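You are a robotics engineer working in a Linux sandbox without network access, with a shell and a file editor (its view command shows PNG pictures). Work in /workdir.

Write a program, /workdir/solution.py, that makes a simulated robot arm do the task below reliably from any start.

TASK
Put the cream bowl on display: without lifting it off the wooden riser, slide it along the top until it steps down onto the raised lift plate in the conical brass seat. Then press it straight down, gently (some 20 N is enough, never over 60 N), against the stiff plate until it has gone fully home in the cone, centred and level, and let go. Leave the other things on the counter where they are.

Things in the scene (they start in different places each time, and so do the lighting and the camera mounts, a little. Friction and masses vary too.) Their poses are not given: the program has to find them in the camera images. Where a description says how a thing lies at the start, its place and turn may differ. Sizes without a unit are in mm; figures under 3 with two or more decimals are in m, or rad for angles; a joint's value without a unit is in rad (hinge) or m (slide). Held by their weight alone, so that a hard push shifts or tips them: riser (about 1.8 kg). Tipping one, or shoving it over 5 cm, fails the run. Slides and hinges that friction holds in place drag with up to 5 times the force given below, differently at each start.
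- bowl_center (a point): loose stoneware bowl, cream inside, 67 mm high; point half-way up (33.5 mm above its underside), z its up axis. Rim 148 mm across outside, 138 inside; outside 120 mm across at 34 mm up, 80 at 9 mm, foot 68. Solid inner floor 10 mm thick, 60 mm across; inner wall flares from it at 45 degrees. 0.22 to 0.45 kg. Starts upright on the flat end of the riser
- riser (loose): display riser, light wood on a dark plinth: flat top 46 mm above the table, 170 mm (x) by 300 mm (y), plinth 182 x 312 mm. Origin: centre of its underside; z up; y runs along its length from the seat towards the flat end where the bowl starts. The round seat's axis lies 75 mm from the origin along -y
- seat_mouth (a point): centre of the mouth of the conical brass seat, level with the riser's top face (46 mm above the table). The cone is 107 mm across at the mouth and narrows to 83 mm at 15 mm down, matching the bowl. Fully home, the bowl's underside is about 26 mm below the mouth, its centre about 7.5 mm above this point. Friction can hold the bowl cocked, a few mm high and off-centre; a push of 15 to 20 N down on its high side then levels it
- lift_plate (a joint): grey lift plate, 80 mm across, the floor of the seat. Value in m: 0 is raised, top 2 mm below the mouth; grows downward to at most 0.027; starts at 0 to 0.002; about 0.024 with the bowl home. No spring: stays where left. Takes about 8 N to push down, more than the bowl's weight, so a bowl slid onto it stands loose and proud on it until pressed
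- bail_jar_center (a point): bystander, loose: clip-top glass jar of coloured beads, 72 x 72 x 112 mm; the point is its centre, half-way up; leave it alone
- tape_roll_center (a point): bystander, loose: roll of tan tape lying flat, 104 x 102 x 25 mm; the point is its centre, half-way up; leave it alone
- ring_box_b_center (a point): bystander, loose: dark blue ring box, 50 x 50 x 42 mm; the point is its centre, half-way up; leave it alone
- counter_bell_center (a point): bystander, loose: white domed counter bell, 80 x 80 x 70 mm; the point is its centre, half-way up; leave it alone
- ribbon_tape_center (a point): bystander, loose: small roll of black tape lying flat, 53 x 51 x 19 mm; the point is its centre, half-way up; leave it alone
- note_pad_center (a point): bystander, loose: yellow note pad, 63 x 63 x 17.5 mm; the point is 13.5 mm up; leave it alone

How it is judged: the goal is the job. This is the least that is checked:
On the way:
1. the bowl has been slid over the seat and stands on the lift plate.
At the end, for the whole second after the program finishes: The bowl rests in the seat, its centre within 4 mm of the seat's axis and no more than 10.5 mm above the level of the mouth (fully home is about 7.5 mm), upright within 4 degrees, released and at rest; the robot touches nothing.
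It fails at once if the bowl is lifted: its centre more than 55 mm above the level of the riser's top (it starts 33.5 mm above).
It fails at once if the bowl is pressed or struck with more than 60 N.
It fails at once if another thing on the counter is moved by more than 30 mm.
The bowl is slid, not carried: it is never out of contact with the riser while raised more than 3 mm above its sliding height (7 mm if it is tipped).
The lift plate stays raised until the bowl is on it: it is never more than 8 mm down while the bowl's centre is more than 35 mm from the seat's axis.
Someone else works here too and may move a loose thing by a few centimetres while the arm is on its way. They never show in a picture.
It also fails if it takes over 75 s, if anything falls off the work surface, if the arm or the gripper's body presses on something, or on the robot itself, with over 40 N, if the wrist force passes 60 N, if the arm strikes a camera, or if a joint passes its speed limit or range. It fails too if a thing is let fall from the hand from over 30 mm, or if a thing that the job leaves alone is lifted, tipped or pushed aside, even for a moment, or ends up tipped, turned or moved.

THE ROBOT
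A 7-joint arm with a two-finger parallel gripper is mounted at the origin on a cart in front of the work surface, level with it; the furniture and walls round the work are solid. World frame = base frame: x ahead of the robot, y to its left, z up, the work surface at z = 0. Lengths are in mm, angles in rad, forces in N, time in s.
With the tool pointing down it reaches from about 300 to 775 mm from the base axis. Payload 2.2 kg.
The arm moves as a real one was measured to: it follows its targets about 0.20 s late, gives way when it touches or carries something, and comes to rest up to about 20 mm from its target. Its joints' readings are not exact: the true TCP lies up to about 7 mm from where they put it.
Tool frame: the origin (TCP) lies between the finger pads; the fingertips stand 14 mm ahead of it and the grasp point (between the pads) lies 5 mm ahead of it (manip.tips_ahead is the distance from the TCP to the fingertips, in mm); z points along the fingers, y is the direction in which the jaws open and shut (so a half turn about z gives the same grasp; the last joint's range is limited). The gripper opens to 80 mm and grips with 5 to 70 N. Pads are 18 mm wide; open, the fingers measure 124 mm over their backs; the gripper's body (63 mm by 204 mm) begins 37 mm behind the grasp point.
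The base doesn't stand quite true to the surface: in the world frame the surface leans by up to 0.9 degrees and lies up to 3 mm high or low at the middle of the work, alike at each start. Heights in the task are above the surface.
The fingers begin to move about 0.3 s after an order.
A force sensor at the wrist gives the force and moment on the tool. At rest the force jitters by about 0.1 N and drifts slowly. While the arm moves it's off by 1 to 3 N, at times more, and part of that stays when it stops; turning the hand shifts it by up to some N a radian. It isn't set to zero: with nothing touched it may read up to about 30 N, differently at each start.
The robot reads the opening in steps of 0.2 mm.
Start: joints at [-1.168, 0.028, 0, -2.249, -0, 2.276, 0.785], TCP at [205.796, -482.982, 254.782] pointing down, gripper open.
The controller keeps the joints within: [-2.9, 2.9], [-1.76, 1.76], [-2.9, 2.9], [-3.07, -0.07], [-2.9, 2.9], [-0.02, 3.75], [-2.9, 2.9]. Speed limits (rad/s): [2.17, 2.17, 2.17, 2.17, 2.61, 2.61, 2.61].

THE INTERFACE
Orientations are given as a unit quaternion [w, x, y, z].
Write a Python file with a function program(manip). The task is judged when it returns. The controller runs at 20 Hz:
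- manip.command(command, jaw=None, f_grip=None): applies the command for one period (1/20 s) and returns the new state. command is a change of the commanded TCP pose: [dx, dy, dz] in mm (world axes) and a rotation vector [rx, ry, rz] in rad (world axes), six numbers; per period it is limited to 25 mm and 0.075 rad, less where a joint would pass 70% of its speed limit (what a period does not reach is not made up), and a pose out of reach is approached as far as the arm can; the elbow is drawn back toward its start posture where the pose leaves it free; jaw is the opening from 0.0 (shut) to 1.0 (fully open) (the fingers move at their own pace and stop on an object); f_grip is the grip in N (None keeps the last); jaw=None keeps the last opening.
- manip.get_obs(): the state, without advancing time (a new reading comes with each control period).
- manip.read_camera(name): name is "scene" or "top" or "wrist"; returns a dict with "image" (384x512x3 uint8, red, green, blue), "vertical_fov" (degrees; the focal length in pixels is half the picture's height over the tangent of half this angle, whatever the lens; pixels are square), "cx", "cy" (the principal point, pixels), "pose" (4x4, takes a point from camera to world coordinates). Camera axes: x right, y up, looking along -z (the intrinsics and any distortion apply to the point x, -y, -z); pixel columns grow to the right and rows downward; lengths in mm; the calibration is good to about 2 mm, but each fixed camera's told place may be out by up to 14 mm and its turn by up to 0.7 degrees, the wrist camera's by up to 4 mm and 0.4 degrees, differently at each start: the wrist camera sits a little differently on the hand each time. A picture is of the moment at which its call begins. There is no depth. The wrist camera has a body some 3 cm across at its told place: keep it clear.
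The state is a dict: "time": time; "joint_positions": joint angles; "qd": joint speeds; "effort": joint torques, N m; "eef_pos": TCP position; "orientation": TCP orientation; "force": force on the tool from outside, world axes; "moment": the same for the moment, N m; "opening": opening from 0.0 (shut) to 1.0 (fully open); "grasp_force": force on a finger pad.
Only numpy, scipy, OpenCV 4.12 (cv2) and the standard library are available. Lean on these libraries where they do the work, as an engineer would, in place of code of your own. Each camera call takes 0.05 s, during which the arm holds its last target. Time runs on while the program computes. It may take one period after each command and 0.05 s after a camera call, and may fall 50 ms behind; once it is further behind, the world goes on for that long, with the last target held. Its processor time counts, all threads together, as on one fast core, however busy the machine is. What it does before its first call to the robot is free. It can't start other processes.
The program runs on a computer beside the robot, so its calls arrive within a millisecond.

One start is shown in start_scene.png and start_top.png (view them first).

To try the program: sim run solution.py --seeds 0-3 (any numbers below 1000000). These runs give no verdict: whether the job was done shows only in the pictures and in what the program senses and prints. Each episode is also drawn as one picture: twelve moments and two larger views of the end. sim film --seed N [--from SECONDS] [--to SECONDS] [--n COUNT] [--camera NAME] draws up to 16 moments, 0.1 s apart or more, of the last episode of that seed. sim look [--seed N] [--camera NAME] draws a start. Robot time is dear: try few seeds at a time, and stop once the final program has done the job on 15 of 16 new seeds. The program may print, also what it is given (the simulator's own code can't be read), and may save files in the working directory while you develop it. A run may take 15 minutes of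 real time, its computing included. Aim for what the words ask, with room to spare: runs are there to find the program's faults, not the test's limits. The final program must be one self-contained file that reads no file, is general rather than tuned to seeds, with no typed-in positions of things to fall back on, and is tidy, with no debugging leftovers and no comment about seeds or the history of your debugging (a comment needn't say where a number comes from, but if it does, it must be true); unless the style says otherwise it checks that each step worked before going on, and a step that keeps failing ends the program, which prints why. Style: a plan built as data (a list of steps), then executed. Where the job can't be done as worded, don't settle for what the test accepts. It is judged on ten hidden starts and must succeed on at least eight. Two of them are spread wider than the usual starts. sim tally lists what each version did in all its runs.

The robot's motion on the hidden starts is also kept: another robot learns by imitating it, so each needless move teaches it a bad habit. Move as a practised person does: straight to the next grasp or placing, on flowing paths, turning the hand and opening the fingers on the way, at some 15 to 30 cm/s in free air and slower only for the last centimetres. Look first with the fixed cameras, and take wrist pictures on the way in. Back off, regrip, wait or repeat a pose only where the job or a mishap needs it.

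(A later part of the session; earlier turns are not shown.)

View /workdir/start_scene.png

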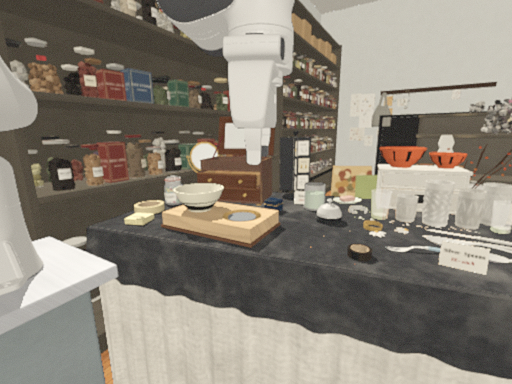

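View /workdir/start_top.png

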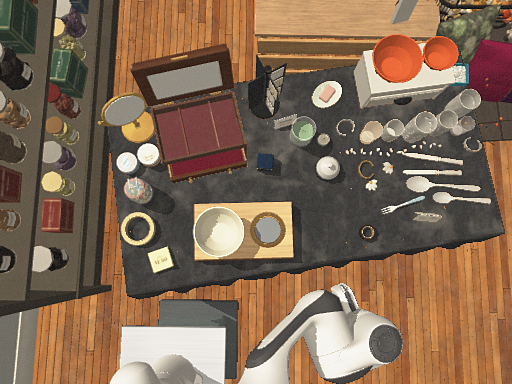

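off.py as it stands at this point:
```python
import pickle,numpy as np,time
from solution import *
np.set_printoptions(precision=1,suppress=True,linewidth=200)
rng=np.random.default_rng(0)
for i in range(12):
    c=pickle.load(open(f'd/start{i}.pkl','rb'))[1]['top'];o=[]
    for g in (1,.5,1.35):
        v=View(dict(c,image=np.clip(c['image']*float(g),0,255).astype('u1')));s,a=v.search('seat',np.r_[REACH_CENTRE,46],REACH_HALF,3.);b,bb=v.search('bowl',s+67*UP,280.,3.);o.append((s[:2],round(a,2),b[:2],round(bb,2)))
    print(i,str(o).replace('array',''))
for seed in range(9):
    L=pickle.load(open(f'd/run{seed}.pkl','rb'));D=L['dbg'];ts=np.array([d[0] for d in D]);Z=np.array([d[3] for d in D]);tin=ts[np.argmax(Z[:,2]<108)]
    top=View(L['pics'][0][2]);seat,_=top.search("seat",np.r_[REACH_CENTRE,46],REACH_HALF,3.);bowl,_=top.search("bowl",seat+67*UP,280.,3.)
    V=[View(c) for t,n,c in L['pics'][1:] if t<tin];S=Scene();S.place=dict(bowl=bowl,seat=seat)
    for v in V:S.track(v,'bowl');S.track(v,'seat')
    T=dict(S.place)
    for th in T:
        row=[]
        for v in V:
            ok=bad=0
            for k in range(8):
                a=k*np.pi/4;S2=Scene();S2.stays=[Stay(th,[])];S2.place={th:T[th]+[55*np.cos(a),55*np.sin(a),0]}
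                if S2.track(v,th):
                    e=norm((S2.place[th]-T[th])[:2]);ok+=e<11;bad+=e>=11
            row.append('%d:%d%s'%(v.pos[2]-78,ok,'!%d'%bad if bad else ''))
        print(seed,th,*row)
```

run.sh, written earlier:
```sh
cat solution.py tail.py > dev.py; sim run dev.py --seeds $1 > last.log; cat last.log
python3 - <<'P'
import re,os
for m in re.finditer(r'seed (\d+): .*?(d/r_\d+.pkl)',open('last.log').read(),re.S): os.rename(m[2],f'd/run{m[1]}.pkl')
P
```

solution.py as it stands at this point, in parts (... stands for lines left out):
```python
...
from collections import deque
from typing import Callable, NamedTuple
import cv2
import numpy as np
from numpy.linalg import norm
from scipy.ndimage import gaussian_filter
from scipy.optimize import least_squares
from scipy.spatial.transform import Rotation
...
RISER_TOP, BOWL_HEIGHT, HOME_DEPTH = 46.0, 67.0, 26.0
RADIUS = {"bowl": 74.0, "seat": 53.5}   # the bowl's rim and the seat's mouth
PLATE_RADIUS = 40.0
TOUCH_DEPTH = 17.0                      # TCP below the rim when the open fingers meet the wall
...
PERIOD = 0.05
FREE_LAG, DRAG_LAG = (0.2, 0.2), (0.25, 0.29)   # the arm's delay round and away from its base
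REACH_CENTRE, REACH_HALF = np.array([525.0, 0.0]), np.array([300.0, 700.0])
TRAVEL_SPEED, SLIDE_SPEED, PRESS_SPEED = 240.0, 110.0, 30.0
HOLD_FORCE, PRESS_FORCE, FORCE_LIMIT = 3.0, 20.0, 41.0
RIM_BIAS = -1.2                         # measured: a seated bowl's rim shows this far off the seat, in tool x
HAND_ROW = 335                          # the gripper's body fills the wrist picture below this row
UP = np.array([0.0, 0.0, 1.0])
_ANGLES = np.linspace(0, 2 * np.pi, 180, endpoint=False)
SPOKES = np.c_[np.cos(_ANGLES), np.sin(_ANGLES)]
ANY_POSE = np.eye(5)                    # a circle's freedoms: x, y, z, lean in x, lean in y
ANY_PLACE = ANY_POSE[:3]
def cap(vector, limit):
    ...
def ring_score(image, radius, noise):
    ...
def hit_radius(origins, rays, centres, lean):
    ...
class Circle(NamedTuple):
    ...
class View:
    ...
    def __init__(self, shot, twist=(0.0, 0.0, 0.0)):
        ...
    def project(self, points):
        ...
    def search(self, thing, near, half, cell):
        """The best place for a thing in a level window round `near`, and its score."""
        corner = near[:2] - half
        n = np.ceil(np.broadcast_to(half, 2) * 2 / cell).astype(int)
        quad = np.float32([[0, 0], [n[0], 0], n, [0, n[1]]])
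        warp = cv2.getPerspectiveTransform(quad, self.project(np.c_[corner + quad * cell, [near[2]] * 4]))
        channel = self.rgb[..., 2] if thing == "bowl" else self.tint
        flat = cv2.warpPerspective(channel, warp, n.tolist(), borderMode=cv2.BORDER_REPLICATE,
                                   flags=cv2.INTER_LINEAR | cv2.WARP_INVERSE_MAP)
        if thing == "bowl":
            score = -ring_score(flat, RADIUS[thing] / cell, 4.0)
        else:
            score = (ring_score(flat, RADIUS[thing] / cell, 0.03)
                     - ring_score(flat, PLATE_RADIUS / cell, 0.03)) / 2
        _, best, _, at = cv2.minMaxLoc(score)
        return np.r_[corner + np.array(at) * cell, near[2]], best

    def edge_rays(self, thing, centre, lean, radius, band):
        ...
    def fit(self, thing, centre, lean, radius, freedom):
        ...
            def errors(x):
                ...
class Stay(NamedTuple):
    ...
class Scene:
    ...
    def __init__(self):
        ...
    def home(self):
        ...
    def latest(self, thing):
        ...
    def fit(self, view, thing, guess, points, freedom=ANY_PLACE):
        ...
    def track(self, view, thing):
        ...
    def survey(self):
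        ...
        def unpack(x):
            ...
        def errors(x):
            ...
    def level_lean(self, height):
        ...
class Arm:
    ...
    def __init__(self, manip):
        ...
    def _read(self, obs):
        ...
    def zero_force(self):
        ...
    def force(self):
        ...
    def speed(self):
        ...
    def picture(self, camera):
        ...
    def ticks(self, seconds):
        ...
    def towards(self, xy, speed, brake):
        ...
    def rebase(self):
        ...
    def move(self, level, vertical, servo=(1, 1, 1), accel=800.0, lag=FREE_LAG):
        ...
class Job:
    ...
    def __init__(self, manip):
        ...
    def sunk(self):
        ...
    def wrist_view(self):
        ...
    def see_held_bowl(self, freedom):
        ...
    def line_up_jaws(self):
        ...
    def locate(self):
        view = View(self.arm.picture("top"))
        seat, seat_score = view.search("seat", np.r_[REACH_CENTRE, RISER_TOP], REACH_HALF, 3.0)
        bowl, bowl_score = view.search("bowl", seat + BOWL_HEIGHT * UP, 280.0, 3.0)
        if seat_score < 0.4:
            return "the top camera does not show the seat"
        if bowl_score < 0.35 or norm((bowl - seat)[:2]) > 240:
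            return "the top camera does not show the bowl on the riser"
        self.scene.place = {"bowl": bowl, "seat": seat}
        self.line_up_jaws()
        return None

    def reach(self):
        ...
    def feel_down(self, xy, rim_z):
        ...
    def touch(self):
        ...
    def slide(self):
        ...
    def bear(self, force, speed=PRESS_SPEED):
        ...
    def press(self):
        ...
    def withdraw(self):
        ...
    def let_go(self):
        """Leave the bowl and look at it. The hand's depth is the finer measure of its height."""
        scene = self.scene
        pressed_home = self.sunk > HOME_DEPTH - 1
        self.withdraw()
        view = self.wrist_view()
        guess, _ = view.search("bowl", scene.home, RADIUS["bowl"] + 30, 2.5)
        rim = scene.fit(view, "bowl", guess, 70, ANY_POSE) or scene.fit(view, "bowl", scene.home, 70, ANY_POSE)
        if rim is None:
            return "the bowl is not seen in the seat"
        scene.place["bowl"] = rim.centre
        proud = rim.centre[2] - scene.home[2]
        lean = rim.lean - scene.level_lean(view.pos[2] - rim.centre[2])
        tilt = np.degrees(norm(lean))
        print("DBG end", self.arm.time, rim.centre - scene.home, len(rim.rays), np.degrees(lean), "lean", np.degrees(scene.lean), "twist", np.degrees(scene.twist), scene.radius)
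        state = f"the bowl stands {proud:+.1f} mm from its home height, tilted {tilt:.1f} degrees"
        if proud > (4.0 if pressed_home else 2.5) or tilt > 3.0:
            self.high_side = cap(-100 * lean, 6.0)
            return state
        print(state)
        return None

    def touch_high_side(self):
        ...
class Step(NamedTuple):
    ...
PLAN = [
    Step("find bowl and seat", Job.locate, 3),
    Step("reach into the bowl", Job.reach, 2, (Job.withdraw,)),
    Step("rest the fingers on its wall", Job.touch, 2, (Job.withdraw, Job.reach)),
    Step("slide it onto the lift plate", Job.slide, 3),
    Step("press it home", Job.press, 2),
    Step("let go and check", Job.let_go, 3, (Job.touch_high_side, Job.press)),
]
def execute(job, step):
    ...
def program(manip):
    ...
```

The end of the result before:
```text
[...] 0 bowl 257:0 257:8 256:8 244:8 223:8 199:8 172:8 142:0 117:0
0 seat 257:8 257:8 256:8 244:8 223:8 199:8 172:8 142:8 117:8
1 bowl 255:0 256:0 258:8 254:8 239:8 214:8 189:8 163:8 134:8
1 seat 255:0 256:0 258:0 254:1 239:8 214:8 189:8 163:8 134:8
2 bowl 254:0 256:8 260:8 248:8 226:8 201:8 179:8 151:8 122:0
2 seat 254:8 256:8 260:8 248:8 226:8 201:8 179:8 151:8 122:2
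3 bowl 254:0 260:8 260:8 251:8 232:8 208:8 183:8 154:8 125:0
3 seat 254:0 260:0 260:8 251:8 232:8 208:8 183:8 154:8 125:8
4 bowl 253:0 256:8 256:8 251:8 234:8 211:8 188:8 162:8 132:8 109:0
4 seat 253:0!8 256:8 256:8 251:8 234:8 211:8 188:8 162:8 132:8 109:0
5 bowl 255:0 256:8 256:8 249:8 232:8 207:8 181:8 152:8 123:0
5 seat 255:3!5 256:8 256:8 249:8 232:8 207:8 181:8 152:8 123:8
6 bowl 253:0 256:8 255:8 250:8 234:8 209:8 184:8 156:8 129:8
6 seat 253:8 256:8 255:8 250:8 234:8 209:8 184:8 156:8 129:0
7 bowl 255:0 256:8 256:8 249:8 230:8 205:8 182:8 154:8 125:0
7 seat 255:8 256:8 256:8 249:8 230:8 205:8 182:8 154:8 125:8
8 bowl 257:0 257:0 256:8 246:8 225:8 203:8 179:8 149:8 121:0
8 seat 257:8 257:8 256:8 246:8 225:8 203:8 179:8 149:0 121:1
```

```bash
cd /workdir; cat > off2.py <<'E'
import pickle,numpy as np
from solution import *
for i in range(12):
    c=pickle.load(open(f'd/start{i}.pkl','rb'))[1]['top'];o=[]
    for g in (1,1.35):
        v=View(dict(c,image=np.clip(c['image']*float(g),0,255).astype('u1')));s,a=v.search('seat',np.r_[REACH_CENTRE,46],REACH_HALF,3.)
        X,Y=np.meshgrid(s[0]+np.arange(-280,280,3),s[1]+np.arange(-280,280,3));uv=v.project(np.stack([X,Y,0*X+113],-1))
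        B=cv2.remap(v.rgb[...,2],uv,None,1);T=cv2.remap(v.tint,uv,None,1)
        b=-ring_score(B,74/3,4);t=-ring_score(T,74/3,.03);b5=-ring_score(B,75.5/3,4)
        for sc in (b,b5,(b+t)/2,.7*b5+.3*t):
            _,m,_,p=cv2.minMaxLoc(sc);sc=sc.copy();cv2.circle(sc,p,8,0,-1);o.append('%.2f/%.2f'%(m,sc.max()))
        o.append('|')
    print(i,*o)
E
python3 off2.py
```

```text
0 0.74/0.31 0.78/0.31 0.50/0.25 0.63/0.24 | 0.81/0.33 0.80/0.33 0.60/0.27 0.67/0.27 |
1 0.73/0.35 0.74/0.34 0.71/0.24 0.72/0.27 | 0.73/0.37 0.70/0.34 0.68/0.26 0.68/0.29 |
2 0.58/0.38 0.73/0.36 0.62/0.27 0.71/0.29 | 0.59/0.33 0.67/0.32 0.56/0.23 0.63/0.26 |
3 0.51/0.34 0.65/0.34 0.54/0.25 0.62/0.29 | 0.43/0.34 0.51/0.34 0.40/0.28 0.47/0.30 |
4 0.68/0.32 0.69/0.29 0.63/0.23 0.65/0.24 | 0.60/0.34 0.60/0.29 0.52/0.24 0.55/0.25 |
5 0.68/0.29 0.71/0.30 0.68/0.25 0.70/0.28 | 0.60/0.32 0.56/0.32 0.56/0.26 0.55/0.29 |
6 0.60/0.38 0.71/0.38 0.63/0.26 0.69/0.27 | 0.55/0.39 0.61/0.39 0.52/0.28 0.58/0.31 |
7 0.72/0.35 0.77/0.34 0.64/0.29 0.71/0.31 | 0.70/0.35 0.68/0.36 0.60/0.31 0.62/0.33 |
8 0.62/0.41 0.71/0.39 0.58/0.26 0.66/0.31 | 0.55/0.34 0.60/0.34 0.49/0.25 0.55/0.29 |
9 0.65/0.33 0.74/0.31 0.67/0.24 0.73/0.26 | 0.65/0.34 0.71/0.32 0.61/0.26 0.67/0.27 |
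10 0.72/0.31 0.77/0.30 0.69/0.21 0.73/0.24 | 0.73/0.35 0.73/0.35 0.68/0.24 0.70/0.28 |
11 0.73/0.33 0.76/0.31 0.60/0.24 0.68/0.23 | 0.74/0.35 0.75/0.33 0.60/0.24 0.66/0.27 |
```

```bash
cd /workdir; python3 - <<'E'
s=open('solution.py').read()
i=s.index('        channel = self.rgb[..., 2]');j=s.index("        _, best, _, at")
s=s[:i]+'''        blue, tint = (cv2.warpPerspective(image, warp, n.tolist(), borderMode=cv2.BORDER_REPLICATE,
                                          flags=cv2.INTER_LINEAR | cv2.WARP_INVERSE_MAP)
                      for image in (self.rgb[..., 2], self.tint))
        radius = RADIUS[thing] / cell
        if thing == "bowl":     # bluer than the wood and the dark counter
            score = -0.7 * ring_score(blue, radius + 0.5, 4.0) - 0.3 * ring_score(tint, radius, 0.03)
        else:                   # a brass ring between the wood and the grey plate
            score = (ring_score(tint, radius, 0.03) - ring_score(tint, PLATE_RADIUS / cell, 0.03)) / 2
'''+s[j:]
s=s.replace("bowl_score < 0.35","bowl_score < 0.33")
open('solution.py','w').write(s)
E
python3 off.py | tail -18 | grep bowl
cp tail.py tail0.py; cat >> tail.py <<'E'
_loc=Job.locate
def loc(j):
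    r=_loc(j);j.scene.place['bowl']=j.scene.place['bowl']+[-25,35,0];j.line_up_jaws();return r
_sl=Job.slide
def sl(j):
    j.scene.place['seat']=j.scene.place['seat']+[9,-3,0];r=_sl(j);j.scene.place['seat']=j.scene.place['seat']-[9,-3,0]
    j.arm.goal_rot=Rotation.from_rotvec([.05,0,0])*j.level_hand
    return r
PLAN[0]=PLAN[0]._replace(run=loc);PLAN[3]=PLAN[3]._replace(run=sl)
E
bash run.sh 9,10,4; cp tail0.py tail.py
```

```text
0 bowl 257:0 257:8 256:8 244:8 223:8 199:8 172:8 142:0 117:0
1 bowl 255:0 256:0 258:8 254:8 239:8 214:8 189:8 163:8 134:8
2 bowl 254:0 256:8 260:8 248:8 226:8 201:8 179:8 151:8 122:0
3 bowl 254:0 260:8 260:8 251:8 232:8 208:8 183:8 154:8 125:0
4 bowl 253:0 256:8 256:8 251:8 234:8 211:8 188:8 162:8 132:8 109:0
5 bowl 255:0 256:8 256:8 249:8 232:8 207:8 181:8 152:8 123:0
6 bowl 253:0 256:8 255:8 250:8 234:8 209:8 184:8 156:8 129:8
7 bowl 255:0 256:8 256:8 249:8 230:8 205:8 182:8 154:8 125:0
8 bowl 257:0 257:0 256:8 246:8 225:8 203:8 179:8 149:8 121:0
seed 9: ran (10.75 s)
  peaks (forces smoothed over 0.04 s; joint_speed as a share of its limit): {'wrist_N': 22.17, 'joint_speed': 0.21}
  printed:
    first bowl 1.4 [  5.9 -44.1  -0.8]
    first seat 1.6 [-13.  -10.4  11.7]
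    DBG slide 5.4 [-0.   1.  25.6] [-2.8  2.  17.4] [ 0.5 -2. ] [-1.2  1.   3.2] 1.7601151757883855
    DBG press 8.1 14.059552067097645 [-2.5  1.2 21.7] 26.263197362674433 [ 0.9 -1.   1.1]
    DBG end 9.45 [-0.6 -0.8  1.5] 159 [-0.  -0.2] lean [-0.6  0.1] twist [-0.1  1.1 -0.5] {'bowl': 74.82783915398645, 'seat': 54.982976518010155}
    the bowl stands +1.5 mm from its home height, tilted 0.2 degrees
    The bowl is home.
    d/r_363534.pkl
seed 10: ran (11.06 s, 0.06 s of it while the program computed)
  peaks (forces smoothed over 0.04 s; joint_speed as a share of its limit): {'wrist_N': 21.53, 'joint_speed': 0.24}
  printed:
    first seat 1.1 [-2.9 -9.5  4. ]
    first bowl 1.3 [ 23.1 -41.1   2.8]
    DBG slide 5.2 [-1.5  1.4 23.9] [-3.2  3.1 12.8] [-0.2 -3.6] [-0.9  1.9  3.2] 2.6598809592959753
    DBG press 8.4 8.281322409219214 [ 0.1  0.1 18.2] 26.25116439622738 [ 1.3 -0.7  0.3]
    DBG end 9.7 [-2.2  0.1  1. ] 165 [0.8 0.5] lean [-0.7 -0.8] twist [ 0.6  0.5 -0.4] {'bowl': 73.98450922895225, 'seat': 54.806391994452255}
    the bowl stands +1.0 mm from its home height, tilted 0.9 degrees
    The bowl is home.
    d/r_374099.pkl
seed 4: ran (10.81 s, 0.06 s of it while the program computed)
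  peaks (forces smoothed over 0.04 s; joint_speed as a share of its limit): {'wrist_N': 27.1, 'joint_speed': 0.27}
  printed:
    first seat 0.8 [  9.3 -11.9   3. ]
    first bowl 1.2 [ 31.8 -41.1  -7.8]
    DBG slide 5.0 [ 2.6 -0.3 23. ] [ 2.1  1.6 11.2] [-0.2 -3.3] [-0.6  1.8  3. ] 3.2469836514472235
    DBG press 8.1 18.091168185302642 [-1.1  1.4 24.7] 26.59414329975361 [ 0.2  0.4 -0.4]
    DBG end 9.45 [-1.7  1.3  0.1] 166 [ 0.8 -0.6] lean [-0.2 -0.2] twist [ 0.4  0.8 -0.5] {'bowl': 74.53753914659748, 'seat': 55.44372534647567}
    the bowl stands +0.1 mm from its home height, tilted 1.0 degrees
    The bowl is home.
    d/r_383831.pkl
seed 4 drawn, picture: /workdir/pics/film_31_4.png
seed 9 drawn, picture: /workdir/pics/film_31_9.png
seed 10 drawn, picture: /workdir/pics/film_31_10.png
3 run
```

```bash
cd /workdir; sed -i '/print("DBG/d' solution.py; python3 - <<'E'
s=open('solution.py').read()
def rep(a,b):
    global s
    assert s.count(a)==1,a
    s=s.replace(a,b)
rep('''        state = f"the bowl stands {proud:+.1f} mm from its home height, tilted {tilt:.1f} degrees"
''','''        off = norm((rim.centre - scene.home)[:2])
        state = f"the bowl is seen {proud:+.1f} mm from home height, {off:.1f} mm off centre, tilted {tilt:.1f} deg"
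''')
rep("or tilt > 3.0:","or off > 5.0 or tilt > 3.0:")
open('solution.py','w').write(s)
E
cat >> tail.py <<'E'
def once(f):
    n=[0]
    def g(j):
        r=f(j);n[0]+=1
        if n[0]==1:j.high_side=np.array([3.,-4]);return 'forced'
        return r
    return g
for _i in (2,3,4,5):PLAN[_i]=PLAN[_i]._replace(run=once(PLAN[_i].run))
E
bash run.sh 11; cp tail0.py tail.py; cat solution.py; awk 'length>120' solution.py
```

```text
seed 11: ran (9.75 s)
  peaks (forces smoothed over 0.04 s; joint_speed as a share of its limit): {'wrist_N': 4.35, 'joint_speed': 0.22}
  printed:
    first bowl 1.2 [10.  -3.8  2.6]
    first seat 1.2 [ 15.3  -2.  -13.2]
    rest the fingers on its wall: forced; trying again
    slide it onto the lift plate: forced; trying again
    slide it onto the lift plate: the bowl is no longer seen round the fingers; trying again
    Stopped at 'slide it onto the lift plate': the bowl is no longer seen round the fingers
    d/r_357343.pkl
seed 11 drawn, picture: /workdir/pics/film_32_11.png
1 run
"""Slide the cream bowl along the riser into the brass seat and press it home.

The open fingers go into the bowl and rest on its sloping inner wall, one ahead of the other.
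That one hold serves both to draw the bowl along and to press it down.
Lengths are in mm, forces in N, times in s.
"""
from collections import deque
from typing import Callable, NamedTuple

import cv2
import numpy as np
from numpy.linalg import norm
from scipy.ndimage import gaussian_filter
from scipy.optimize import least_squares
from scipy.spatial.transform import Rotation

cv2.setNumThreads(1)

# The things.
RISER_TOP, BOWL_HEIGHT, HOME_DEPTH = 46.0, 67.0, 26.0
RADIUS = {"bowl": 74.0, "seat": 53.5}   # the bowl's rim and the seat's mouth
PLATE_RADIUS = 40.0
TOUCH_DEPTH = 17.0                      # TCP below the rim when the open fingers meet the wall

# The arm.
PERIOD = 0.05
FREE_LAG, DRAG_LAG = (0.2, 0.2), (0.25, 0.29)   # the arm's delay round and away from its base
REACH_CENTRE, REACH_HALF = np.array([525.0, 0.0]), np.array([300.0, 700.0])
TRAVEL_SPEED, SLIDE_SPEED, PRESS_SPEED = 240.0, 110.0, 30.0
HOLD_FORCE, PRESS_FORCE, FORCE_LIMIT = 3.0, 20.0, 41.0
RIM_BIAS = -1.2                         # measured: a seated bowl's rim shows this far off the seat, in tool x
HAND_ROW = 335                          # the gripper's body fills the wrist picture below this row

UP = np.array([0.0, 0.0, 1.0])
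_ANGLES = np.linspace(0, 2 * np.pi, 180, endpoint=False)
SPOKES = np.c_[np.cos(_ANGLES), np.sin(_ANGLES)]
ANY_POSE = np.eye(5)                    # a circle's freedoms: x, y, z, lean in x, lean in y
ANY_PLACE = ANY_POSE[:3]


def cap(vector, limit):
    return vector * min(1.0, limit / max(norm(vector), 1e-9))


# ---------------------------------------------------------------- vision

def ring_score(image, radius, noise):
    """For each pixel, how steadily the image rises outward across a circle round it (-1 to 1)."""
    smooth = cv2.GaussianBlur(image, (0, 0), 0.7)
    gx, gy = cv2.Sobel(smooth, -1, 1, 0) / 8, cv2.Sobel(smooth, -1, 0, 1) / 8
    size = np.hypot(gx, gy) + noise
    n = int(radius + 3)
    y, x = np.mgrid[-n:n + 1, -n:n + 1].astype(np.float32)
    r = np.hypot(x, y) + 1e-6
    weight = np.exp(-0.5 * ((r - radius) / 0.7) ** 2)
    weight /= weight.sum() * r
    return sum(cv2.filter2D(g / size, -1, weight * axis, borderType=cv2.BORDER_CONSTANT)
               for g, axis in ((gx, x), (gy, y)))


def hit_radius(origins, rays, centres, lean):
    """How far from a circle's centre each ray meets its plane, whose normal is (*lean, 1)."""
    normal = np.r_[lean, 1.0]
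    hits = origins + rays * ((centres - origins) @ normal / (rays @ normal))[:, None]
    return norm(hits - centres, axis=1)


class Circle(NamedTuple):
    centre: np.ndarray
    lean: np.ndarray
    rays: np.ndarray    # the rays to the edge points that agree with it


class View:
    """One picture and its camera; `twist` corrects the told turn, in camera axes."""

    def __init__(self, shot, twist=(0.0, 0.0, 0.0)):
        self.shot = shot
        pose = np.asarray(shot["pose"])
        self.rgb = shot["image"].astype(np.float32)
        self.pos, self.rot = pose[:3, 3], pose[:3, :3] @ Rotation.from_rotvec(twist).as_matrix()
        self.focal = len(self.rgb) / 2 / np.tan(np.radians(shot["vertical_fov"]) / 2)
        self.principal = np.array([shot["cx"], shot["cy"]])
        logs = cv2.log(self.rgb + 8)
        self.light = logs[..., 1].copy()
        self.tint = logs[..., 2] - logs[..., 0]     # blue over red: shadows hardly show in it

    def project(self, points):
        q = (points - self.pos) @ self.rot
        return (self.principal + self.focal * q[..., :2] * [-1, 1] / q[..., 2:]).astype(np.float32)

    def search(self, thing, near, half, cell):
        """The best place for a thing in a level window round `near`, and its score."""
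        corner = near[:2] - half
        n = np.ceil(np.broadcast_to(half, 2) * 2 / cell).astype(int)
        quad = np.float32([[0, 0], [n[0], 0], n, [0, n[1]]])
        warp = cv2.getPerspectiveTransform(quad, self.project(np.c_[corner + quad * cell, [near[2]] * 4]))
        blue, tint = (cv2.warpPerspective(image, warp, n.tolist(), borderMode=cv2.BORDER_REPLICATE,
                                          flags=cv2.INTER_LINEAR | cv2.WARP_INVERSE_MAP)
                      for image in (self.rgb[..., 2], self.tint))
        radius = RADIUS[thing] / cell
        if thing == "bowl":     # bluer than the wood and the dark counter
            score = -0.7 * ring_score(blue, radius + 0.5, 4.0) - 0.3 * ring_score(tint, radius, 0.03)
        else:                   # a brass ring between the wood and the grey plate
            score = (ring_score(tint, radius, 0.03) - ring_score(tint, PLATE_RADIUS / cell, 0.03)) / 2
        _, best, _, at = cv2.minMaxLoc(score)
        return np.r_[corner + np.array(at) * cell, near[2]], best

    def edge_rays(self, thing, centre, lean, radius, band):
        """Rays to the sharpest change of material on each spoke, within `band` of the circle."""
        radii = radius + np.arange(-band, band + 0.01, 0.25)
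        spokes = np.c_[SPOKES, -SPOKES @ lean]
        uv = self.project(centre + spokes[:, None] * radii[:, None])
        shown = ((uv > 2) & (uv < [self.rgb.shape[1] - 3, HAND_ROW])).all((1, 2))
        if not shown.any():
            return np.empty((0, 3))
        uv = uv[shown]
        rise = cv2.remap(self.tint, uv, None, cv2.INTER_LINEAR)     # from brass to wood
        window = 1.0
        if thing == "bowl":     # from glaze to warmer wood or to darker counter, highlights ignored
            inside = self.project(centre + spokes[shown, None] * (radius - 14))
            glaze = np.percentile(cv2.remap(self.tint, inside, None, cv2.INTER_LINEAR), 40)
            shade = np.percentile(cv2.remap(self.light, inside, None, cv2.INTER_LINEAR), 15)
            light = cv2.remap(self.light, uv, None, cv2.INTER_LINEAR)
            rise = np.maximum(glaze - rise, 0) + 0.3 * np.maximum(shade - light, 0)
            first = (gaussian_filter(rise, (0, 1.5)) > 0.14).argmax(1)      # not the riser's edges beyond
            window = abs(np.arange(len(radii)) - first[:, None]) <= 4
        slope = gaussian_filter(rise, (0.5, 2.5), order=(0, 1), mode="nearest") * window
        best = slope.argmax(1)
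        good = (slope.max(1) > 0.01) & (best > 1) & (best < len(radii) - 2)
        pixels = uv[good, best[good]]
        return np.c_[(pixels - self.principal) * [1, -1] / self.focal, -np.ones(len(pixels))] @ self.rot.T

    def fit(self, thing, centre, lean, radius, freedom):
        """The circle of known radius that fits the edges near a guess, or None.

        The rows of `freedom` are the ways in which it may differ from the guess.
        """
        pose = np.r_[centre, lean * radius]
        for band in (6.0, 3.5, 2.5) if freedom is ANY_POSE else (6.0, 3.0):
            rays = self.edge_rays(thing, pose[:3], pose[3:] / radius, radius, band)
            if len(rays) < 25:
                return None

            def errors(x):
                moved = pose + x @ freedom
                return hit_radius(self.pos, rays, moved[:3], moved[3:] / radius) - radius

            fit = least_squares(errors, np.zeros(len(freedom)), loss="cauchy", f_scale=band / 5, max_nfev=10)
            pose = pose + fit.x @ freedom
        return Circle(pose[:3], pose[3:] / radius, rays[abs(fit.fun) < 1.0])


class Stay(NamedTuple):
    """The wrist camera's sightings of a thing while it stayed in one place."""
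    thing: str
    sightings: list     # of (View, Circle)


class Scene:
    """Where the bowl's rim and the seat's mouth are, and what is known of the wrist camera's errors."""

    def __init__(self):
        self.place = {}                 # thing -> centre
        self.stays = []
        self.radius = dict(RADIUS)      # as the edges appear
        self.lean = np.zeros(2)         # of the riser's top
        self.twist = np.zeros(3)        # of the wrist camera

    @property
    def home(self):
        """The centre of the rim with the bowl fully home."""
        return self.place["seat"] + (BOWL_HEIGHT - HOME_DEPTH) * np.r_[self.lean, 1.0]

    def latest(self, thing):
        """The number of the thing's present stay, or None if the wrist camera has not seen it."""
        return max((k for k, stay in enumerate(self.stays) if stay.thing == thing), default=None)

    def fit(self, view, thing, guess, points, freedom=ANY_PLACE):
        circle = view.fit(thing, guess, self.lean, self.radius[thing], freedom)
        if circle and len(circle.rays) >= points and abs(circle.centre[2] - guess[2]) < 15:
            return circle
        return None

    def track(self, view, thing):
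        """Find a thing afresh, in case someone has moved it. Returns "moved", "same" or None."""
        last, known = self.place[thing], self.latest(thing) is not None
        guess, _ = view.search(thing, last, RADIUS[thing] + 70, 2.5)
        circle = self.fit(view, thing, guess, 75)
        if circle is None and known:
            circle = self.fit(view, thing, last, 45)
            if circle and norm(circle.centre - last) > 5:
                circle = None
        if circle is None:
            return None
        moved = not known or norm((circle.centre - last)[:2]) > 6
        if moved:
            self.stays.append(Stay(thing, []))
        self.stays[self.latest(thing)].sightings.append((view, circle))
        self.place[thing] = circle.centre
        return "moved" if moved else "same"

    def survey(self):
        """Fit the circles to all sightings at once, together with the camera's twist.

        The hand's told turn is out by a degree or so, which would put the seat, seen from over
        the bowl, several mm from where the hand finds it.
        """
        things = list(RADIUS)
        rows = [(k, things.index(stay.thing), view.pos, view.rot, ray) for k, stay in enumerate(self.stays)
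                for view, circle in stay.sightings[-8:] for ray in circle.rays[::3]]
        stay_of, thing_of, origins, rots, rays = map(np.array, zip(*rows))
        centres = np.array([stay.sightings[-1][1].centre for stay in self.stays])
        bowl, seat = self.latest("bowl"), self.latest("seat")
        spread = np.repeat([0.02, 0.02, 1.0, 30.0], [2, 3, 2, centres.size])

        def unpack(x):
            lean, twist, swell, shift = np.split(x * spread, [2, 5, 7])
            return lean, twist, swell + list(RADIUS.values()), centres + shift.reshape(-1, 3)

        def errors(x):
            lean, twist, radius, centre = unpack(x)
            turned = rays + np.cross(rots @ twist, rays)
            height = (centre[bowl] - centre[seat]) @ np.r_[lean, 1.0]
            return np.r_[hit_radius(origins, turned, centre[stay_of], lean) - radius[thing_of],
                         np.full(4, height - BOWL_HEIGHT), x]

        fit = least_squares(errors, np.zeros(len(spread)), loss="soft_l1", f_scale=0.5, max_nfev=10)
        self.lean, self.twist, radius, centre = unpack(fit.x)
        self.radius = dict(zip(things, radius))
        self.place = {"bowl": centre[bowl], "seat": centre[seat]}

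    def level_lean(self, height):
        """How the rim seemed to lean when flat on the riser, from about this height above it."""
        nearest = sorted(self.stays[self.latest("bowl")].sightings,
                         key=lambda seen: abs(seen[0].pos[2] - seen[1].centre[2] - height))
        rims = [self.fit(View(view.shot, self.twist), "bowl", circle.centre, 70, ANY_POSE)
                for view, circle in nearest[:2]]
        return np.mean([rim.lean for rim in rims if rim] or [self.lean], axis=0)


# ---------------------------------------------------------------- motion

class Arm:
    """Runs a smooth reference point at the asked velocity and keeps the TCP on it."""

    def __init__(self, manip):
        self.manip = manip
        self.recent = deque(maxlen=4)
        self._read(manip.get_obs())
        self.zero_force()
        self.ref, self.vel = self.pos, np.zeros(3)
        self.ref_rot = self.goal_rot = self.rot
        self.spin = np.zeros(3)
        self.trim, self.rot_trim = np.zeros(3), np.zeros(3)     # make up for sag and joint friction
        self.sent, self.sent_rot = self.pos, self.rot
        self.trail = [(self.time - PERIOD, *self.ref)]

    def _read(self, obs):
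        self.recent.append(obs)
        self.time, self.pos = obs["time"], np.array(obs["eef_pos"])
        self.rot = Rotation.from_quat(obs["orientation"], scalar_first=True)

    def zero_force(self):
        self.tare = np.mean([obs["force"] for obs in self.recent], axis=0)

    @property
    def force(self):
        return self.recent[-1]["force"] - self.tare

    @property
    def speed(self):
        first, last = self.recent[0], self.recent[-1]
        return norm(last["eef_pos"] - first["eef_pos"]) / max(last["time"] - first["time"], PERIOD)

    def picture(self, camera):
        shot = self.manip.read_camera(camera)
        self._read(self.manip.get_obs())
        return shot

    def ticks(self, seconds):
        end = self.time + seconds
        tick = 0
        while self.time < end:
            yield tick
            tick += 1

    def towards(self, xy, speed, brake):
        """The level velocity that brings the reference to rest at xy."""
        gap = xy - self.ref[:2]
        return cap(5.0 * gap, min(speed, np.sqrt(2 * brake * norm(gap))))

    def rebase(self):
        """Take the present position as the reference, leaving the command as it is."""
        self.trim = self.trim + self.ref - self.pos
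        self.ref = self.pos
        self.trail = [(self.trail[-1][0], *self.ref)]

    def move(self, level, vertical, servo=(1, 1, 1), accel=800.0, lag=FREE_LAG):
        """One period. Only the axes marked in `servo` are held on the reference; the rest give way."""
        now = self.manip.get_obs()["time"]
        dt = np.clip(now - self.trail[-1][0], PERIOD, 2 * PERIOD)
        self.vel = self.vel + cap(np.r_[level, vertical] - self.vel, accel * dt)
        self.ref = self.ref + self.vel * dt
        turn = (self.goal_rot * self.ref_rot.inv()).as_rotvec()
        self.spin = self.spin + cap(cap(4.0 * turn, 0.95) - self.spin, 3.0 * dt)
        self.ref_rot = Rotation.from_rotvec(self.spin * dt) * self.ref_rot

        self.trail = self.trail[-10:] + [(now, *self.ref)]
        times, *path = np.transpose(self.trail)
        due, due_outward = np.transpose([np.interp(self.time - np.array(lag), times, axis) for axis in path])
        outward = np.r_[self.pos[:2], 0.0] / norm(self.pos[:2])
        due = due + outward * ((due_outward - due) @ outward)
        gain = 2.0 * dt / (1 + (norm(self.vel) / 150) ** 2)
        self.trim = self.trim + gain * np.array(servo) * np.clip(due - self.pos, -8, 8)
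        if norm(turn) < 0.02:
            self.rot_trim = cap(self.rot_trim + 1.5 * dt * (self.ref_rot * self.rot.inv()).as_rotvec(), 0.06)

        step = cap(self.ref + self.trim - self.sent, 24.5)
        twist = cap((Rotation.from_rotvec(self.rot_trim) * self.ref_rot * self.sent_rot.inv()).as_rotvec(), 0.074)
        self.sent, self.sent_rot = self.sent + step, Rotation.from_rotvec(twist) * self.sent_rot
        self._read(self.manip.command(np.r_[step, twist], jaw=1.0, f_grip=70.0))


# ---------------------------------------------------------------- the job

class Job:
    """The steps. Each checks its own result and returns None, or what went wrong."""

    def __init__(self, manip):
        self.arm, self.scene = Arm(manip), Scene()
        self.touch_z = None             # the TCP's height with the fingers resting in the bowl on the riser
        self.held = None                # the rim's centre from the TCP
        self.level_hand = None          # the hand's turn for the slide
        self.plate_drag = 0.0
        self.high_side = np.zeros(2)    # where to press a cocked bowl, from its centre

    @property
    def sunk(self):
        """How far the hand is below its sliding height."""
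        return self.touch_z - self.arm.pos[2]

    def wrist_view(self):
        return View(self.arm.picture("wrist"), self.scene.twist)

    def see_held_bowl(self, freedom):
        """With the fingers in the bowl: its rim's centre from the TCP and its lean, or None."""
        pos = self.arm.pos
        rim = self.scene.fit(self.wrist_view(), "bowl", pos + self.held, 30, freedom)
        return None if rim is None else (rim.centre - pos, rim.lean - self.scene.lean)

    def line_up_jaws(self):
        """Turn the jaws along the slide, the wrist camera on the side away from the base."""
        bowl = self.scene.place["bowl"]
        along = bowl - self.scene.place["seat"]
        bearing = np.arctan2(bowl[1], bowl[0])
        yaw = bearing + (np.arctan2(along[1], along[0]) - bearing) % np.pi - np.pi / 2
        self.arm.goal_rot = self.level_hand = Rotation.from_euler("xz", [np.pi, yaw])

    def locate(self):
        view = View(self.arm.picture("top"))
        seat, seat_score = view.search("seat", np.r_[REACH_CENTRE, RISER_TOP], REACH_HALF, 3.0)
        bowl, bowl_score = view.search("bowl", seat + BOWL_HEIGHT * UP, 280.0, 3.0)
        if seat_score < 0.4:
            return "the top camera does not show the seat"
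        if bowl_score < 0.33 or norm((bowl - seat)[:2]) > 240:
            return "the top camera does not show the bowl on the riser"
        self.scene.place = {"bowl": bowl, "seat": seat}
        self.line_up_jaws()
        return None

    def reach(self):
        """Swing over the bowl and down into it, watching bowl and seat on the way."""
        arm, scene = self.arm, self.scene
        bowl_seen_at, seat_known = -np.inf, False
        for tick in arm.ticks(8.0):
            off = norm((scene.place["bowl"] - arm.pos)[:2])
            if off < 240 and tick % 3 == 0:
                view = View(arm.picture("wrist"))
                if bowl := scene.track(view, "bowl"):
                    bowl_seen_at = arm.time
                seat_known = bool(scene.track(view, "seat")) or (seat_known and bowl != "moved")
                if off > 20:
                    self.line_up_jaws()
            # The hand comes down a funnel, and enters the bowl only on fresh sightings.
            rim = scene.place["bowl"]
            height = np.interp(norm((rim - arm.pos)[:2]), [7, 20, 200], [6 - TOUCH_DEPTH, 56, 146])
            if arm.time - bowl_seen_at > 0.5 or not seat_known:
                height = max(height, 80)
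            arm.move(arm.towards(rim[:2], TRAVEL_SPEED, 450),
                     np.clip(3.5 * (rim[2] + height - arm.ref[2]), -150, 150))
            if arm.force[2] > 12:
                return "the hand met something on the way down"
            if arm.pos[2] < rim[2] - 2:
                return None
        if seat_known and arm.time - bowl_seen_at < 0.5:
            return "the hand cannot get over the bowl"
        return "the wrist camera does not show both bowl and seat"

    def feel_down(self, xy, rim_z):
        """Lower the fingers until they rest on the inner wall. True if they do."""
        arm = self.arm
        arm.zero_force()
        floor = rim_z - TOUCH_DEPTH
        for _ in arm.ticks(4.0):
            arm.move(arm.towards(xy, 50, 450), -np.clip(4 * (arm.ref[2] - floor), 18, 60), servo=(1, 1, 0))
            if arm.force[2] > HOLD_FORCE:
                return True
            if arm.pos[2] < floor - 14:
                break
        return False

    def touch(self):
        arm, scene = self.arm, self.scene
        rim = scene.place["bowl"]
        if not self.feel_down(rim[:2], rim[2]):
            return "the fingers found no bowl"
        if arm.pos[2] > rim[2] - TOUCH_DEPTH + 11:
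            return "the fingers met something too high up"
        arm.move(np.zeros(2), 0.0, servo=(0, 0, 0))
        scene.survey()
        self.touch_z = arm.pos[2]
        self.held = scene.place["bowl"] - arm.pos
        return None

    def slide(self):
        """Draw the bowl over the seat, resting on it lightly so as to follow it down the step."""
        arm, scene = self.arm, self.scene
        across, along, _ = self.level_hand.as_matrix().T
        pitching = np.r_[ANY_POSE[:2], [np.r_[0, 0, 0, along[:2]]]]
        target = scene.home + RIM_BIAS * across
        arm.rebase()
        for tick in arm.ticks(5.0):
            left = norm((target - self.held - arm.pos)[:2])
            if left < (2.5 if norm(arm.vel[:2]) > 2 else 4.0) and arm.speed < 14:
                break
            if tick % 5 == 2 and left > 25 and (seen := self.see_held_bowl(ANY_PLACE if left > 60 else pitching)):
                self.held = self.held + 0.7 * (seen[0] - self.held)
            vertical = np.clip(6 * (arm.force[2] - HOLD_FORCE), 5 * (self.sunk - 6), 5 * (self.sunk + 3))
            arm.move(arm.towards((target - self.held)[:2], SLIDE_SPEED, 200), np.clip(vertical, -15, 15),
                     servo=(1, 1, 0), accel=350, lag=DRAG_LAG)
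        seen = self.see_held_bowl(pitching)
        if seen is None:
            return "the bowl is no longer seen round the fingers"
        self.held, lean = seen
        miss = norm((arm.pos + self.held - target)[:2])
        if miss > 6:
            return f"the bowl stands {miss:.0f} mm from the seat's axis"
        # The bowl pitches as it steps down and the fingers' friction keeps it so: roll it level.
        arm.goal_rot = Rotation.from_rotvec(cap(0.8 * np.cross(np.r_[lean, 0], UP), 0.07)) * self.level_hand
        return None

    def bear(self, force, speed=PRESS_SPEED):
        """One period of bearing down with a force, giving way sideways so the cone centres the bowl."""
        arm = self.arm
        arm.move(cap(3.0 * arm.force[:2], 25), np.clip(3.5 * (arm.force[2] - force), -speed, speed), servo=(0, 0, 0))

    def press(self):
        """Drive the plate down, then bear on the bowl until it stops: harder only if it stops short."""
        arm = self.arm
        for _ in arm.ticks(6.0):
            if self.sunk > HOME_DEPTH - 10:
                break
            self.bear(FORCE_LIMIT)
            self.plate_drag = arm.force[2]
        force = np.clip(self.plate_drag + 8, PRESS_FORCE, FORCE_LIMIT)
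        for force in (force, min(force + 12, FORCE_LIMIT)):
            for _ in arm.ticks(3.0):
                self.bear(force)
                if arm.force[2] > force - 2 and arm.speed < 1.5:
                    break
            if self.sunk > HOME_DEPTH - 1:
                break
        if self.sunk < HOME_DEPTH - 6:
            return f"the bowl sank only {self.sunk:.0f} mm under {arm.force[2]:.0f} N"
        return None

    def withdraw(self):
        """Ease off and rise straight out of the bowl."""
        arm = self.arm
        for _ in arm.ticks(2.0):
            if arm.force[2] < 10:
                break
            self.bear(-20.0, speed=100.0)
        arm.rebase()
        goal = arm.pos + 85 * UP
        for _ in arm.ticks(3.0):
            arm.move(arm.towards(goal[:2], 50, 450), np.clip(5 * (goal[2] - arm.ref[2]), -150, 150), servo=(1, 1, 0))
            if abs(goal[2] - arm.ref[2]) < 1.5:
                break

    def let_go(self):
        """Leave the bowl and look at it. The hand's depth is the finer measure of its height."""
        scene = self.scene
        pressed_home = self.sunk > HOME_DEPTH - 1
        self.withdraw()
        view = self.wrist_view()
        guess, _ = view.search("bowl", scene.home, RADIUS["bowl"] + 30, 2.5)
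        rim = scene.fit(view, "bowl", guess, 70, ANY_POSE) or scene.fit(view, "bowl", scene.home, 70, ANY_POSE)
        if rim is None:
            return "the bowl is not seen in the seat"
        scene.place["bowl"] = rim.centre
        proud = rim.centre[2] - scene.home[2]
        lean = rim.lean - scene.level_lean(view.pos[2] - rim.centre[2])
        tilt = np.degrees(norm(lean))
        off = norm((rim.centre - scene.home)[:2])
        state = f"the bowl is seen {proud:+.1f} mm from home height, {off:.1f} mm off centre, tilted {tilt:.1f} deg"
        if proud > (4.0 if pressed_home else 2.5) or off > 5.0 or tilt > 3.0:
            self.high_side = cap(-100 * lean, 6.0)
            return state
        print(state)
        return None

    def touch_high_side(self):
        rim = self.scene.place["bowl"]
        self.arm.rebase()
        return None if self.feel_down(rim[:2] + self.high_side, rim[2]) else "the fingers found no bowl"


class Step(NamedTuple):
    name: str
    run: Callable
    tries: int = 1
    before_retry: tuple = ()


PLAN = [
    Step("find bowl and seat", Job.locate, 3),
    Step("reach into the bowl", Job.reach, 2, (Job.withdraw,)),
    Step("rest the fingers on its wall", Job.touch, 2, (Job.withdraw, Job.reach)),
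    Step("slide it onto the lift plate", Job.slide, 3),
    Step("press it home", Job.press, 2),
    Step("let go and check", Job.let_go, 3, (Job.touch_high_side, Job.press)),
]


def execute(job, step):
    """Run a step, with its retries. Returns None, or why it failed in the end."""
    fault = step.run(job)
    for _ in range(step.tries - 1):
        if fault is None:
            break
        print(f"{step.name}: {fault}; trying again")
        for action in (*step.before_retry, step.run):
            if fault := action(job):
                break
    return fault


def program(manip):
    job = Job(manip)
    for step in PLAN:
        if fault := execute(job, step):
            print(f"Stopped at '{step.name}': {fault}")
            if job.arm.pos[2] < RISER_TOP + BOWL_HEIGHT + 10:
                job.withdraw()
            return
    print("The bowl is home.")
```

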